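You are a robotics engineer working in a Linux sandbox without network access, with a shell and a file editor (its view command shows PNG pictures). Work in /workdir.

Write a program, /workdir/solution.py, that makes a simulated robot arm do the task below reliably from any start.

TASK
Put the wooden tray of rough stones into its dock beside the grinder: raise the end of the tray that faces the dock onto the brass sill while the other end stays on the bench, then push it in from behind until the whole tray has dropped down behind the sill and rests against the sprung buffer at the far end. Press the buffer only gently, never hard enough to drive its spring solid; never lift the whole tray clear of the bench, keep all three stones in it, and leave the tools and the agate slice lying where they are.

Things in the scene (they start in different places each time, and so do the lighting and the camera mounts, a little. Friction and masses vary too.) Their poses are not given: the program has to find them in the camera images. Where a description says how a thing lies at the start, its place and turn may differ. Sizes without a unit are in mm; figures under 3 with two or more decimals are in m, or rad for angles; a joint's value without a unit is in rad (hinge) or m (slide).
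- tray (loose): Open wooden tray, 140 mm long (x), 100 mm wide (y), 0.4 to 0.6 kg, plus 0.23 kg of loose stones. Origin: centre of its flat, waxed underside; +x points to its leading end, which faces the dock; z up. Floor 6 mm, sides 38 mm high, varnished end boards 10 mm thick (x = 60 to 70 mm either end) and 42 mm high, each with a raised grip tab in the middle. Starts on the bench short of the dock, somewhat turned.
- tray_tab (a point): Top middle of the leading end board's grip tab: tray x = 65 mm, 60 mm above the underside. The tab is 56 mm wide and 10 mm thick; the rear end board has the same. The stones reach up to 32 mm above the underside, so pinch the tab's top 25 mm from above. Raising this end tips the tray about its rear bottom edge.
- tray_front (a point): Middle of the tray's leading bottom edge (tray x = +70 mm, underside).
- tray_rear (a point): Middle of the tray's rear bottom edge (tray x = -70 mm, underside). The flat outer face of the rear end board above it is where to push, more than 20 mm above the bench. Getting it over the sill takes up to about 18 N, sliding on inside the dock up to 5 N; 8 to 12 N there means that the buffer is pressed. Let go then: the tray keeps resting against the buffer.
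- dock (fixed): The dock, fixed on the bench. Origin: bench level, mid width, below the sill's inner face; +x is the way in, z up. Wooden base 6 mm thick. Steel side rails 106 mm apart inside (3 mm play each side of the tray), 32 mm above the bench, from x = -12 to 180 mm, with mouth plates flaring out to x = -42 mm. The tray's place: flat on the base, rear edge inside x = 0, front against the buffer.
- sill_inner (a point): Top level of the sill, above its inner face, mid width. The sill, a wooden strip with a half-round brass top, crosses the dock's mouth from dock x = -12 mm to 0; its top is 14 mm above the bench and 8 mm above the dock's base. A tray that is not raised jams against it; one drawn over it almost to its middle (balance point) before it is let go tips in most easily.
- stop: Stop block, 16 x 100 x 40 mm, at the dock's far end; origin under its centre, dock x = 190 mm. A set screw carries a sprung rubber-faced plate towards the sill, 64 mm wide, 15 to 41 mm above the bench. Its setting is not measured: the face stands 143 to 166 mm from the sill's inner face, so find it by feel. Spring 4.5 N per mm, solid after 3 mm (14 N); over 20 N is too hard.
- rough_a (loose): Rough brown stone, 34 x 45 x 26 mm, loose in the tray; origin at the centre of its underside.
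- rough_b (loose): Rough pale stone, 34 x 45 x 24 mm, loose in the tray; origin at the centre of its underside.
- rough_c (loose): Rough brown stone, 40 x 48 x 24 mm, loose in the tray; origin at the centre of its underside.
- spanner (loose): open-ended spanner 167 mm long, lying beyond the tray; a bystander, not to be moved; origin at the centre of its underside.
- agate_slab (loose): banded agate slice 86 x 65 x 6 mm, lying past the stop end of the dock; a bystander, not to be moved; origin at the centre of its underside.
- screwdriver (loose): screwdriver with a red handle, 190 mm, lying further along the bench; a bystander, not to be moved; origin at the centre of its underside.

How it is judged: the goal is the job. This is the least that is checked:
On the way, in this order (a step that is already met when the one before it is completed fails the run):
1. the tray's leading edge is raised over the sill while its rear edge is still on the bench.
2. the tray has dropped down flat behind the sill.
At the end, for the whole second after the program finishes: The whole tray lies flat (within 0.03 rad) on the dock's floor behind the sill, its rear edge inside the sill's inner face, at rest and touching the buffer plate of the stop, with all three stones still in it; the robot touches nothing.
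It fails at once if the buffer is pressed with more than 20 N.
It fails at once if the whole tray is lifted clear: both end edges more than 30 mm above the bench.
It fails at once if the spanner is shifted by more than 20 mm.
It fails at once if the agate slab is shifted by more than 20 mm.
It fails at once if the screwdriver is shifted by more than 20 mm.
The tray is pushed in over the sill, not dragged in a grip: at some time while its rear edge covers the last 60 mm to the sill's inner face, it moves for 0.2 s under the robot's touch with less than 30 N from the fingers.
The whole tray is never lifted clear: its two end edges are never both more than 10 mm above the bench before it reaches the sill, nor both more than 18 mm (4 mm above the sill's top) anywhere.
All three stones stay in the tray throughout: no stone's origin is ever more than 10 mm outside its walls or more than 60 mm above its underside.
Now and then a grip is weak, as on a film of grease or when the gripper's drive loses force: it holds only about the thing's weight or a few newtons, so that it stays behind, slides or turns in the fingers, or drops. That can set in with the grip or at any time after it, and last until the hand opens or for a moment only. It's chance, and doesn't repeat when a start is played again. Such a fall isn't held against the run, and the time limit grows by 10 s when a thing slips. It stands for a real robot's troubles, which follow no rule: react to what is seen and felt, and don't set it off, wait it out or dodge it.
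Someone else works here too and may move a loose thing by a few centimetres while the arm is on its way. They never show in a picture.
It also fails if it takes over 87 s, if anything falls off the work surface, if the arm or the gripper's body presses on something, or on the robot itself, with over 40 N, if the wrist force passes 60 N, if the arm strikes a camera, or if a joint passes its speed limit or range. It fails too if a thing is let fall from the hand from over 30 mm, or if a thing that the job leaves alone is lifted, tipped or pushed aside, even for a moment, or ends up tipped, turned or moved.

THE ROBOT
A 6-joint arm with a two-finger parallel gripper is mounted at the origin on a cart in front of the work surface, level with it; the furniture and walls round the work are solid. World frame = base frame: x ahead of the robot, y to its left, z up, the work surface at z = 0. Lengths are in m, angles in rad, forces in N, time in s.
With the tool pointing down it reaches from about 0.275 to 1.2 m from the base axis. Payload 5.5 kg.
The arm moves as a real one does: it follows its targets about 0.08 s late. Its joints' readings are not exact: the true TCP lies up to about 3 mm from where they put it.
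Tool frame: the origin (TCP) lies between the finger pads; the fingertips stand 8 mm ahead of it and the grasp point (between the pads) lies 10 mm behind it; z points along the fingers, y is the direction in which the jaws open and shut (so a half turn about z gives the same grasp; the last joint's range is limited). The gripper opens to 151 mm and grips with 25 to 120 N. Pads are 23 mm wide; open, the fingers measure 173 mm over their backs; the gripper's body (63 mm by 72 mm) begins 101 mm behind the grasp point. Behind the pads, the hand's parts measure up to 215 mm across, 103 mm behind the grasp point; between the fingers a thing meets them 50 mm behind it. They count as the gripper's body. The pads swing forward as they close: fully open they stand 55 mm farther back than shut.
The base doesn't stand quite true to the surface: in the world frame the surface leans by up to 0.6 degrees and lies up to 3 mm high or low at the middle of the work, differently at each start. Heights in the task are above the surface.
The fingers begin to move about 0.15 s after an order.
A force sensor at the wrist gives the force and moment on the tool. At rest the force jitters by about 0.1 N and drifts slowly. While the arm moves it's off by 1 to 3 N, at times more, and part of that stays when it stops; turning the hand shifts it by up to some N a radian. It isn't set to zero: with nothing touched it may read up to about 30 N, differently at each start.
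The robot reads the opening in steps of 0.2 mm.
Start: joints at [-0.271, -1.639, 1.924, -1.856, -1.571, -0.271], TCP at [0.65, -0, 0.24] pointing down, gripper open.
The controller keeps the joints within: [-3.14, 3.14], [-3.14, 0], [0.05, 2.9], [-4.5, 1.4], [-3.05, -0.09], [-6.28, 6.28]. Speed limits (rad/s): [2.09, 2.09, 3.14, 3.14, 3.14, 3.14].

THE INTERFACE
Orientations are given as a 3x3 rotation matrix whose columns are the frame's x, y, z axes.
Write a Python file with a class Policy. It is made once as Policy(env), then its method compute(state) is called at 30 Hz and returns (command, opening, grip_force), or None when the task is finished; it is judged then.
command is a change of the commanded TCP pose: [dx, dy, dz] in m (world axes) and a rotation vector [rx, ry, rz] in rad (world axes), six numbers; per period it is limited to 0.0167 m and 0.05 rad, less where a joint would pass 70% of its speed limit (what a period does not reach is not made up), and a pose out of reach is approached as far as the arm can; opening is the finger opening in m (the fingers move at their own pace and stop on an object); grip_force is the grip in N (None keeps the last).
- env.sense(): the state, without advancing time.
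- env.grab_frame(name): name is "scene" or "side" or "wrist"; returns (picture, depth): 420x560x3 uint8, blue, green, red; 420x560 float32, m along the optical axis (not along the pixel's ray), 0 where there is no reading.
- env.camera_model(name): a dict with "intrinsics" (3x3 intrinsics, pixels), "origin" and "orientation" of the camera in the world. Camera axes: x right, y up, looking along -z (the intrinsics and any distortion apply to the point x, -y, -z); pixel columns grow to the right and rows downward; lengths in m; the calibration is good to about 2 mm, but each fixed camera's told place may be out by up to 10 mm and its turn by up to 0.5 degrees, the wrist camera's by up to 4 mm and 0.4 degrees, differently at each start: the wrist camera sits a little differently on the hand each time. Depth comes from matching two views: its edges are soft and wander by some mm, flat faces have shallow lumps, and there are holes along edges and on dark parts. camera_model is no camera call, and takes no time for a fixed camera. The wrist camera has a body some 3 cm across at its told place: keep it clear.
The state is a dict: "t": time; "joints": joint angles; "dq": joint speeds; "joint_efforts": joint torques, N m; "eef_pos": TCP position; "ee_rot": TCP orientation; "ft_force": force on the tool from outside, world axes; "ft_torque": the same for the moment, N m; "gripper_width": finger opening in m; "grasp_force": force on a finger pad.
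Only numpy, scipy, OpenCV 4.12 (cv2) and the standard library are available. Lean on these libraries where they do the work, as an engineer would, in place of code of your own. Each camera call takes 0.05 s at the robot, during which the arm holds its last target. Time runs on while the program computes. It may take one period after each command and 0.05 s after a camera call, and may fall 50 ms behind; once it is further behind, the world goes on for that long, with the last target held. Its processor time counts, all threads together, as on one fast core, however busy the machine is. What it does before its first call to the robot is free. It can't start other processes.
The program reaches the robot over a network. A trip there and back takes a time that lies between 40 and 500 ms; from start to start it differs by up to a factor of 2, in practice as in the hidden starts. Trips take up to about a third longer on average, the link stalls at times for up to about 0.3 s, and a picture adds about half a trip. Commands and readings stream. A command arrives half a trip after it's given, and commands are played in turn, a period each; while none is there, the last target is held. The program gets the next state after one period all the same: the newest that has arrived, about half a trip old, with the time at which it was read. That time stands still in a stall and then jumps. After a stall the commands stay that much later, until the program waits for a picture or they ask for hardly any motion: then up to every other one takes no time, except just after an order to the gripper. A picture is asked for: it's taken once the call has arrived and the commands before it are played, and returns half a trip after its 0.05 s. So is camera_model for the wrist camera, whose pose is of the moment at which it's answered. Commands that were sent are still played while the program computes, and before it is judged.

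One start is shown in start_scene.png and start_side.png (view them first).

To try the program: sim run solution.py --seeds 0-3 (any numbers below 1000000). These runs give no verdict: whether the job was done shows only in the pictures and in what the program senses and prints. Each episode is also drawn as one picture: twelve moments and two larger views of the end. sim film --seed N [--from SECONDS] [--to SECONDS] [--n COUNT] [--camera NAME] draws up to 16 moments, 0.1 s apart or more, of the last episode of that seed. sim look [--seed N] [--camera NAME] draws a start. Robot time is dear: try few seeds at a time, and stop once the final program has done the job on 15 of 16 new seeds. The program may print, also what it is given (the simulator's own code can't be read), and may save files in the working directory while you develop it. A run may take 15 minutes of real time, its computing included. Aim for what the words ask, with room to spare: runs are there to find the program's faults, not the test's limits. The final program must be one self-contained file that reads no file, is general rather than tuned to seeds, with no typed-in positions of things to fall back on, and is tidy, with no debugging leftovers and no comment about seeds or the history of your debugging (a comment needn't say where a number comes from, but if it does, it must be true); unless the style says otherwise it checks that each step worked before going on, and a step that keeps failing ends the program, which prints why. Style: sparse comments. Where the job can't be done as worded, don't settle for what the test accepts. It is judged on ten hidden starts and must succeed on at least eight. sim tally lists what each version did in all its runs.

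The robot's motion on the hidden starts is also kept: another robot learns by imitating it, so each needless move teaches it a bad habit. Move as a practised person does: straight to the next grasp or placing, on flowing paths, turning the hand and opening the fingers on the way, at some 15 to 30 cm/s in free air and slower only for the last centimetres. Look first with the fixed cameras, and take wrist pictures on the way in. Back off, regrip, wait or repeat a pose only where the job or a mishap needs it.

View /workdir/start_scene.png

View /workdir/start_side.png

```bash
cd /workdir; ls -la; sim --help; sim run --help; sim look --help; sim film --help; nproc; python3 -c "import cv2,scipy,numpy;print(cv2.__version__,scipy.__version__,numpy.__version__)"; python3 -c "import matplotlib"
```

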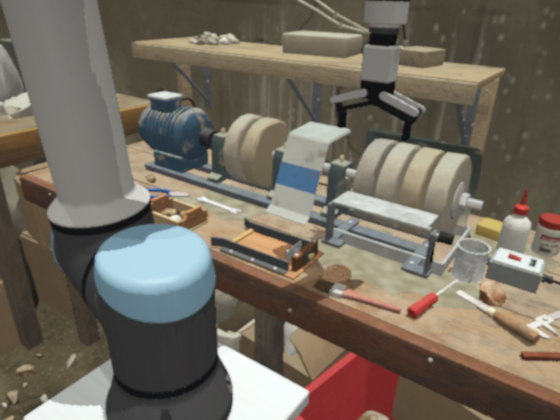

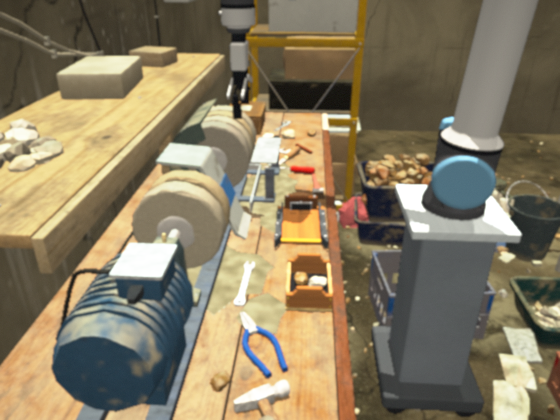

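```text
total 628
drwxr-xr-x  3 agent agent   4096 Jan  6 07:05 .
drwxr-xr-x 23 root  root    4096 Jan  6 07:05 ..
drwxr-xr-x  2 agent agent   4096 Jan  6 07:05 pics
-rw-r--r--  1 agent agent 285789 Jan  1  1970 start_scene.png
-rw-r--r--  1 agent agent 341075 Jan  1  1970 start_side.png
usage: sim [-h] {run,look,film,tally} ...

positional arguments:
  {run,look,film,tally}

options:
  -h, --help            show this help message and exit
usage: sim run [-h] [--seeds SEEDS] [--film] program

positional arguments:
  program

options:
  -h, --help     show this help message and exit
  --seeds SEEDS
  --film
usage: sim look [-h] [--seed SEED] [--camera CAMERA]

options:
  -h, --help       show this help message and exit
  --seed SEED
  --camera CAMERA
usage: sim film [-h] [--seed SEED] [--from START] [--to STOP] [--n N]
                [--camera CAMERA]

options:
  -h, --help       show this help message and exit
  --seed SEED
  --from START
  --to STOP
  --n N
  --camera CAMERA
4
4.12.0 1.16.1 2.3.5
Traceback (most recent call last):
  File "<string>", line 1, in <module>
    import matplotlib
ModuleNotFoundError: No module named 'matplotlib'
```

```bash
cd /workdir; ls pics; for s in 1 2 3; do for c in scene side wrist; do sim look --seed $s --camera $c; done; done; ls pics; sim tally
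```

```text
picture: /workdir/pics/look_1.png
picture: /workdir/pics/look_2.png
picture: /workdir/pics/look_3.png
picture: /workdir/pics/look_4.png
picture: /workdir/pics/look_5.png
picture: /workdir/pics/look_6.png
picture: /workdir/pics/look_7.png
picture: /workdir/pics/look_8.png
picture: /workdir/pics/look_9.png
look_1.png
look_2.png
look_3.png
look_4.png
look_5.png
look_6.png
look_7.png
look_8.png
look_9.png
no runs yet
```

```bash
cd /workdir; python3 -c "
import cv2,numpy as np
im=[cv2.imread(f'pics/look_{i}.png') for i in range(1,10)]
print(im[0].shape)
cv2.imwrite('m.png',np.vstack([np.hstack(im[i:i+3]) for i in (0,3,6)]))"
```

View /workdir/m.png

```text
(420, 560, 3)
```

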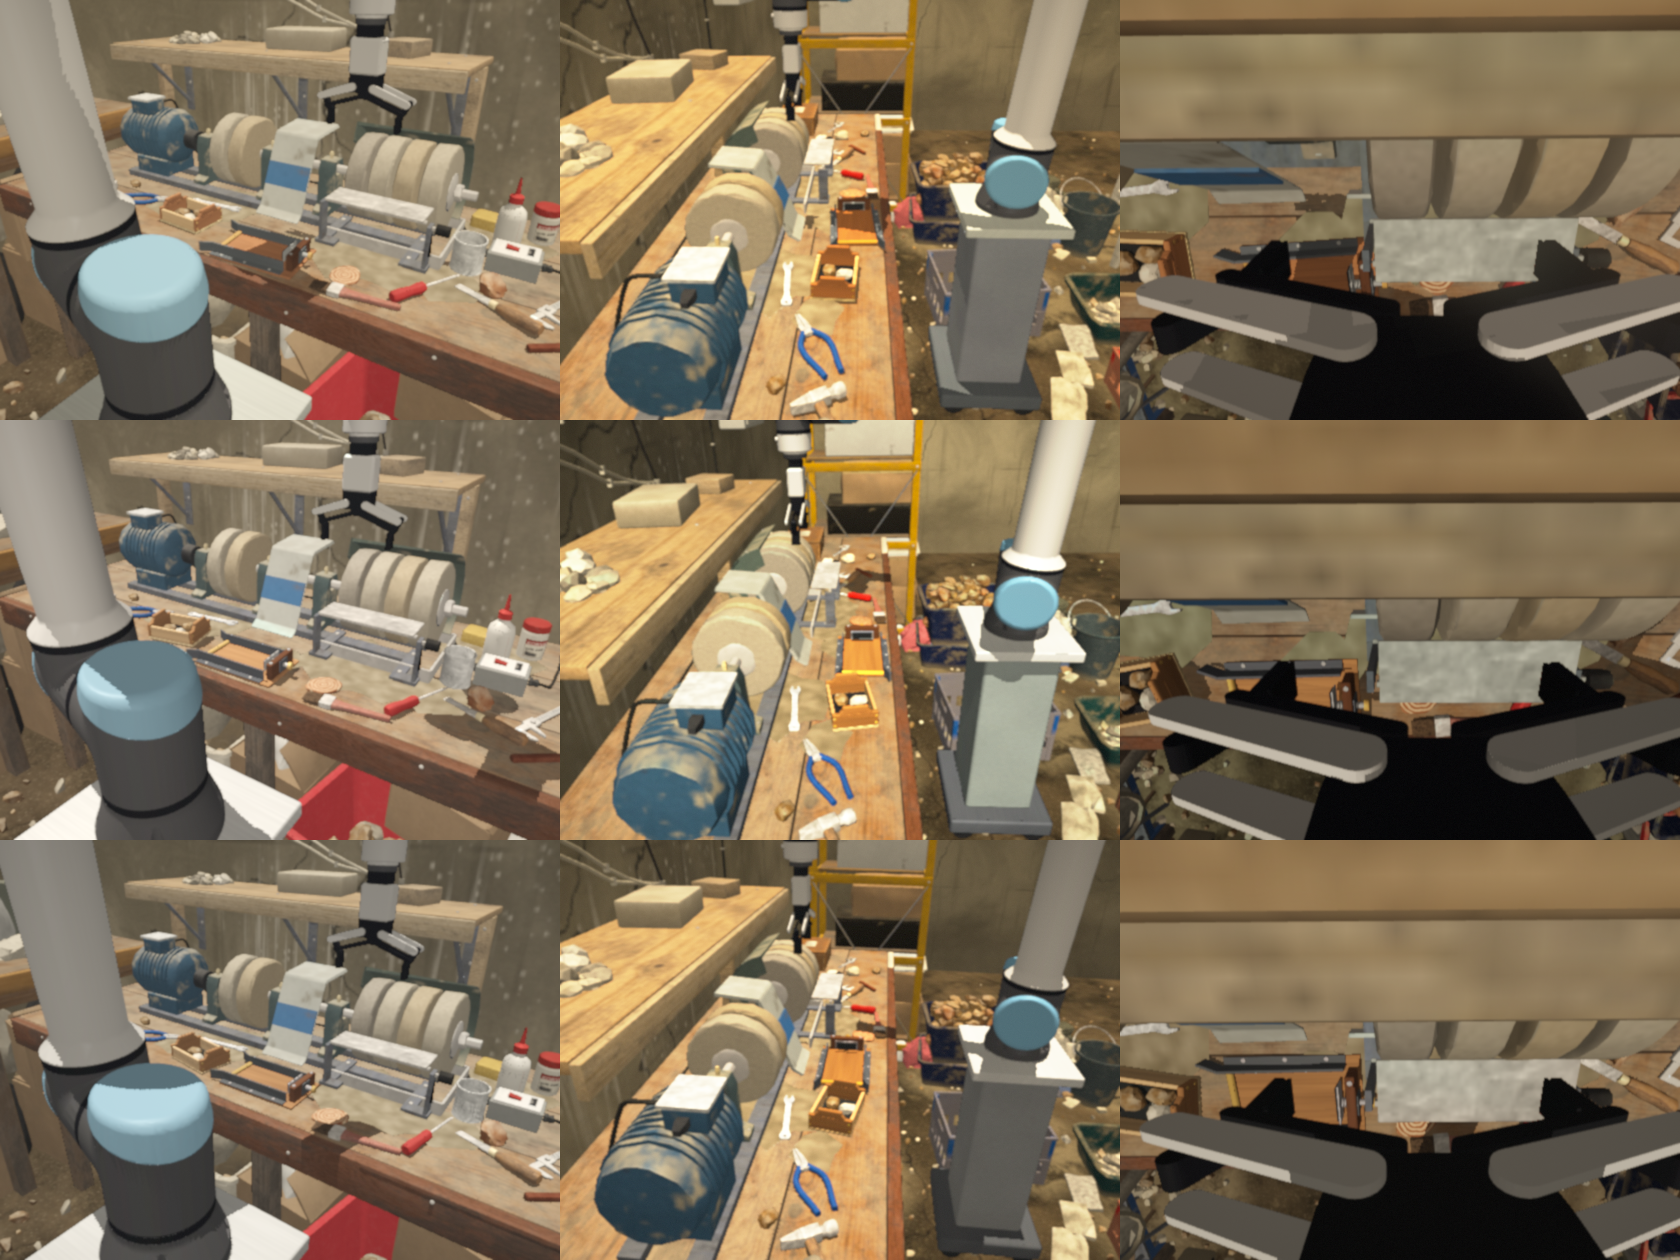

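```bash
cd /workdir; mkdir -p d; cat > rec.py <<'E'
import numpy as np, pickle, os, time
class Policy:
    def __init__(s, env):
        s.env=env
    def compute(s, st):
        out={'st':st}
        for n in ('scene','side','wrist'):
            t=s.env.sense()['t']
            out[n]=(*s.env.grab_frame(n), s.env.camera_model(n))
            print(n,t,s.env.sense()['t'],out[n][2])
        print(st)
        k=len(os.listdir('/workdir/d'))
        pickle.dump(out,open(f'/workdir/d/r{k}_{os.getpid()}.pkl','wb'))
        return None
E
sim run rec.py --seeds 0-3; ls d
```

```text
seed 0: ran (2.4 s)
  peaks (forces smoothed over 0.04 s; joint_speed as a share of its limit): {'wrist_N': 0.03, 'joint_speed': 0.0}
  printed:
    scene 0.0 0.225 {'intrinsics': array([[460.11945302,   0.        , 280.86288273],
           [  0.        , 460.11945302, 219.83113607],
           [  0.        ,   0.        ,   1.        ]]), 'origin': array([-0.32648065, -0.42694328,  0.55465465]), 'orientation': array([[ 0.53110015,  0.3896267 , -0.7524119 ],
           [-0.8464789 ,  0.20468306, -0.49150617],
           [-0.03749796,  0.8979398 ,  0.43851798]])}
    side 0.225 0.5417 {'intrinsics': array([[470.76965016,   0.        , 279.84366741],
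           [  0.        , 470.76965016, 202.76107888],
           [  0.        ,   0.        ,   1.        ]]), 'origin': array([0.43685661, 1.31952835, 0.64569186]), 'orientation': array([[-0.99820552,  0.01715738, -0.05737049],
           [-0.05910456, -0.43609704,  0.89795658],
           [-0.00961252,  0.89973607,  0.43632855]])}
    wrist 0.5417 1.0083 {'intrinsics': array([[300.62870651,   0.        , 277.39091706],
           [  0.        , 300.62870651, 211.03747931],
           [  0.        ,   0.        ,   1.        ]]), 'origin': array([0.73185929, 0.01107189, 0.45615498]), 'orientation': array([[-8.34264414e-05,  9.53339500e-01,  3.01900301e-01],
           [-9.99999580e-01,  1.95929212e-04, -8.95042047e-04],
           [-9.12430025e-04, -3.01900249e-01,  9.53339083e-01]])}
    {'t': 0.0, 'joints': array([-0.27100304, -1.63870141,  1.92420577, -1.85629899, -1.57079958,
           -0.27100789]), 'dq': array([ 1.10654680e-03, -6.35341061e-04, -2.27382090e-03, -9.65628146e-04,
           -2.25679373e-03,  9.65519325e-05]), 'joint_efforts': array([-2.67098777e-01, -4.03249820e+01, -4.72037151e+01, -4.52686783e+00,
           -1.62170777e-02,  4.11328386e-03]), 'eef_pos': array([ 6.50012544e-01, -8.65057713e-06,  2.40007780e-01]), 'ee_rot': array([[ 1.00000000e+00,  4.84354993e-06, -2.50891656e-06],
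           [ 4.84354322e-06, -1.00000000e+00, -2.67662644e-06],
           [-2.50892952e-06,  2.67661429e-06, -1.00000000e+00]]), 'ft_force': array([  4.516325  ,   8.59923067, -14.39853453]), 'ft_torque': array([ 0.15901159, -0.1175555 , -0.01980349]), 'grasp_force': 0.0, 'gripper_width': 0.150815}
seed 1: ran (2.3 s)
  peaks (forces smoothed over 0.04 s; joint_speed as a share of its limit): {'wrist_N': 0.04, 'joint_speed': 0.0}
  printed:
    scene 0.0 0.2 {'intrinsics': array([[460.11945302,   0.        , 280.86288273],
           [  0.        , 460.11945302, 219.83113607],
           [  0.        ,   0.        ,   1.        ]]), 'origin': array([-0.30406113, -0.40398983,  0.56081321]), 'orientation': array([[ 0.54181969,  0.37744283, -0.75097825],
           [-0.84044458,  0.23353933, -0.4889911 ],
           [-0.00918323,  0.8961006 ,  0.44375599]])}
    side 0.2 0.475 {'intrinsics': array([[470.76965016,   0.        , 279.84366741],
           [  0.        , 470.76965016, 202.76107888],
           [  0.        ,   0.        ,   1.        ]]), 'origin': array([0.45990793, 1.3280418 , 0.65983358]), 'orientation': array([[-0.99912591,  0.02093287, -0.03618334],
           [-0.04172053, -0.44528473,  0.89441652],
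           [ 0.00261082,  0.8951443 ,  0.44576884]])}
    wrist 0.475 0.925 {'intrinsics': array([[300.62870651,   0.        , 277.39091706],
           [  0.        , 300.62870651, 211.03747931],
           [  0.        ,   0.        ,   1.        ]]), 'origin': array([0.73185875, 0.01106798, 0.45615304]), 'orientation': array([[-8.32372348e-05,  9.53339560e-01,  3.01900109e-01],
           [-9.99999580e-01,  1.96081252e-04, -8.94896048e-04],
           [-9.12336756e-04, -3.01900057e-01,  9.53339144e-01]])}
    {'t': 0.0, 'joints': array([-0.27099924, -1.63869814,  1.92420048, -1.85630251, -1.57079862,
           -0.27099826]), 'dq': array([-0.00031603,  0.00064525, -0.00169154, -0.00057131,  0.00262518,
            0.00186491]), 'joint_efforts': array([-1.45462592e-01, -3.98258864e+01, -4.72922417e+01, -4.54464926e+00,
            2.05819809e-02,  9.49572155e-03]), 'eef_pos': array([ 6.50016975e-01, -7.02118285e-06,  2.40009690e-01]), 'ee_rot': array([[ 1.00000000e+00, -9.76888758e-07,  3.08929813e-06],
           [-9.76878756e-07, -1.00000000e+00, -3.23739973e-06],
           [ 3.08930129e-06,  3.23739671e-06, -1.00000000e+00]]), 'ft_force': array([ 1.25814923, -8.2557535 , -3.71441786]), 'ft_torque': array([-0.01983921,  0.05592252, -0.12342363]), 'grasp_force': 0.0, 'gripper_width': 0.150815}
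seed 2: ran (2.56 s)
  peaks (forces smoothed over 0.04 s; joint_speed as a share of its limit): {'wrist_N': 0.04, 'joint_speed': 0.0}
  printed:
    scene 0.0 0.2333 {'intrinsics': array([[460.11945302,   0.        , 280.86288273],
           [  0.        , 460.11945302, 219.83113607],
           [  0.        ,   0.        ,   1.        ]]), 'origin': array([-0.3335042 , -0.42478549,  0.55360154]), 'orientation': array([[ 0.54234736,  0.37198377, -0.75331761],
           [-0.84013861,  0.2346336 , -0.48899304],
           [-0.00514386,  0.89809529,  0.43977084]])}
    side 0.2333 0.6 {'intrinsics': array([[470.76965016,   0.        , 279.84366741],
           [  0.        , 470.76965016, 202.76107888],
           [  0.        ,   0.        ,   1.        ]]), 'origin': array([0.45946603, 1.32051573, 0.6634075 ]), 'orientation': array([[-0.99808444,  0.00145419, -0.06184929],
           [-0.05580674, -0.45266908,  0.88993051],
           [-0.02670314,  0.8916774 ,  0.45188311]])}
    wrist 0.6 1.1583 {'intrinsics': array([[300.62870651,   0.        , 277.39091706],
           [  0.        , 300.62870651, 211.03747931],
           [  0.        ,   0.        ,   1.        ]]), 'origin': array([0.73186346, 0.01106701, 0.45614855]), 'orientation': array([[-8.32358004e-05,  9.53339548e-01,  3.01900149e-01],
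           [-9.99999580e-01,  1.96055385e-04, -8.94809486e-04],
           [-9.12246421e-04, -3.01900097e-01,  9.53339131e-01]])}
    {'t': 0.0, 'joints': array([-0.27099441, -1.63869801,  1.92420298, -1.85629946, -1.57080258,
           -0.2709952 ]), 'dq': array([-0.00089022, -0.00101694,  0.00100386,  0.00098746,  0.0011001 ,
           -0.00152946]), 'joint_efforts': array([-2.89221725e-01, -4.04698798e+01, -4.71795275e+01, -4.52207323e+00,
           -2.05107555e-02, -7.42090957e-03]), 'eef_pos': array([ 6.50014082e-01, -4.68734391e-06,  2.40007565e-01]), 'ee_rot': array([[ 1.00000000e+00,  7.89827457e-07, -3.45230910e-06],
           [ 7.89808349e-07, -1.00000000e+00, -5.53493669e-06],
           [-3.45231347e-06,  5.53493397e-06, -1.00000000e+00]]), 'ft_force': array([ -0.33839942,  -3.09838803, -12.37183019]), 'ft_torque': array([ 0.21360181, -0.021715  ,  0.0003226 ]), 'grasp_force': 0.0, 'gripper_width': 0.150815}
seed 3: ran (2.78 s)
  peaks (forces smoothed over 0.04 s; joint_speed as a share of its limit): {'wrist_N': 0.04, 'joint_speed': 0.0}
  printed:
    scene 0.0 0.2833 {'intrinsics': array([[460.11945302,   0.        , 280.86288273],
           [  0.        , 460.11945302, 219.83113607],
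           [  0.        ,   0.        ,   1.        ]]), 'origin': array([-0.32720122, -0.40995011,  0.551798  ]), 'orientation': array([[ 0.56696707,  0.33988834, -0.75034942],
           [-0.82323153,  0.26581013, -0.50163216],
           [ 0.02895155,  0.90212022,  0.43051239]])}
    side 0.2833 0.7 {'intrinsics': array([[470.76965016,   0.        , 279.84366741],
           [  0.        , 470.76965016, 202.76107888],
           [  0.        ,   0.        ,   1.        ]]), 'origin': array([0.42979077, 1.32254144, 0.65346015]), 'orientation': array([[-0.99618523,  0.05065352, -0.07105776],
           [-0.08621301, -0.44529564,  0.89122338],
           [ 0.01350189,  0.89394967,  0.44796394]])}
    wrist 0.7 1.35 {'intrinsics': array([[300.62870651,   0.        , 277.39091706],
           [  0.        , 300.62870651, 211.03747931],
           [  0.        ,   0.        ,   1.        ]]), 'origin': array([0.7318598 , 0.01107079, 0.45615383]), 'orientation': array([[-8.32168805e-05,  9.53339455e-01,  3.01900440e-01],
           [-9.99999580e-01,  1.96120572e-04, -8.94951744e-04],
           [-9.12401695e-04, -3.01900388e-01,  9.53339039e-01]])}
    {'t': 0.0, 'joints': array([-0.27099794, -1.63869849,  1.92419922, -1.85629963, -1.57079373,
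           -0.2709999 ]), 'dq': array([-0.00103453,  0.00114424, -0.00016236,  0.00152411, -0.00060535,
           -0.0012355 ]), 'joint_efforts': array([ 7.30544581e-02, -4.12292079e+01, -4.70398763e+01, -4.48255290e+00,
           -1.10613816e-02, -1.60229568e-03]), 'eef_pos': array([ 6.50017050e-01, -4.21117422e-06,  2.40010406e-01]), 'ee_rot': array([[ 1.00000000e+00,  1.95639914e-06,  3.17656716e-06],
           [ 1.95639338e-06, -1.00000000e+00,  1.81372161e-06],
           [ 3.17657070e-06, -1.81371540e-06, -1.00000000e+00]]), 'ft_force': array([4.07647454, 0.02993291, 0.47117228]), 'ft_torque': array([-0.00437997, -0.05542539,  0.01043169]), 'grasp_force': 0.0, 'gripper_width': 0.150815}
4 run
r0_1012.pkl
r1_1008.pkl
r2_1010.pkl
r3_1007.pkl
```

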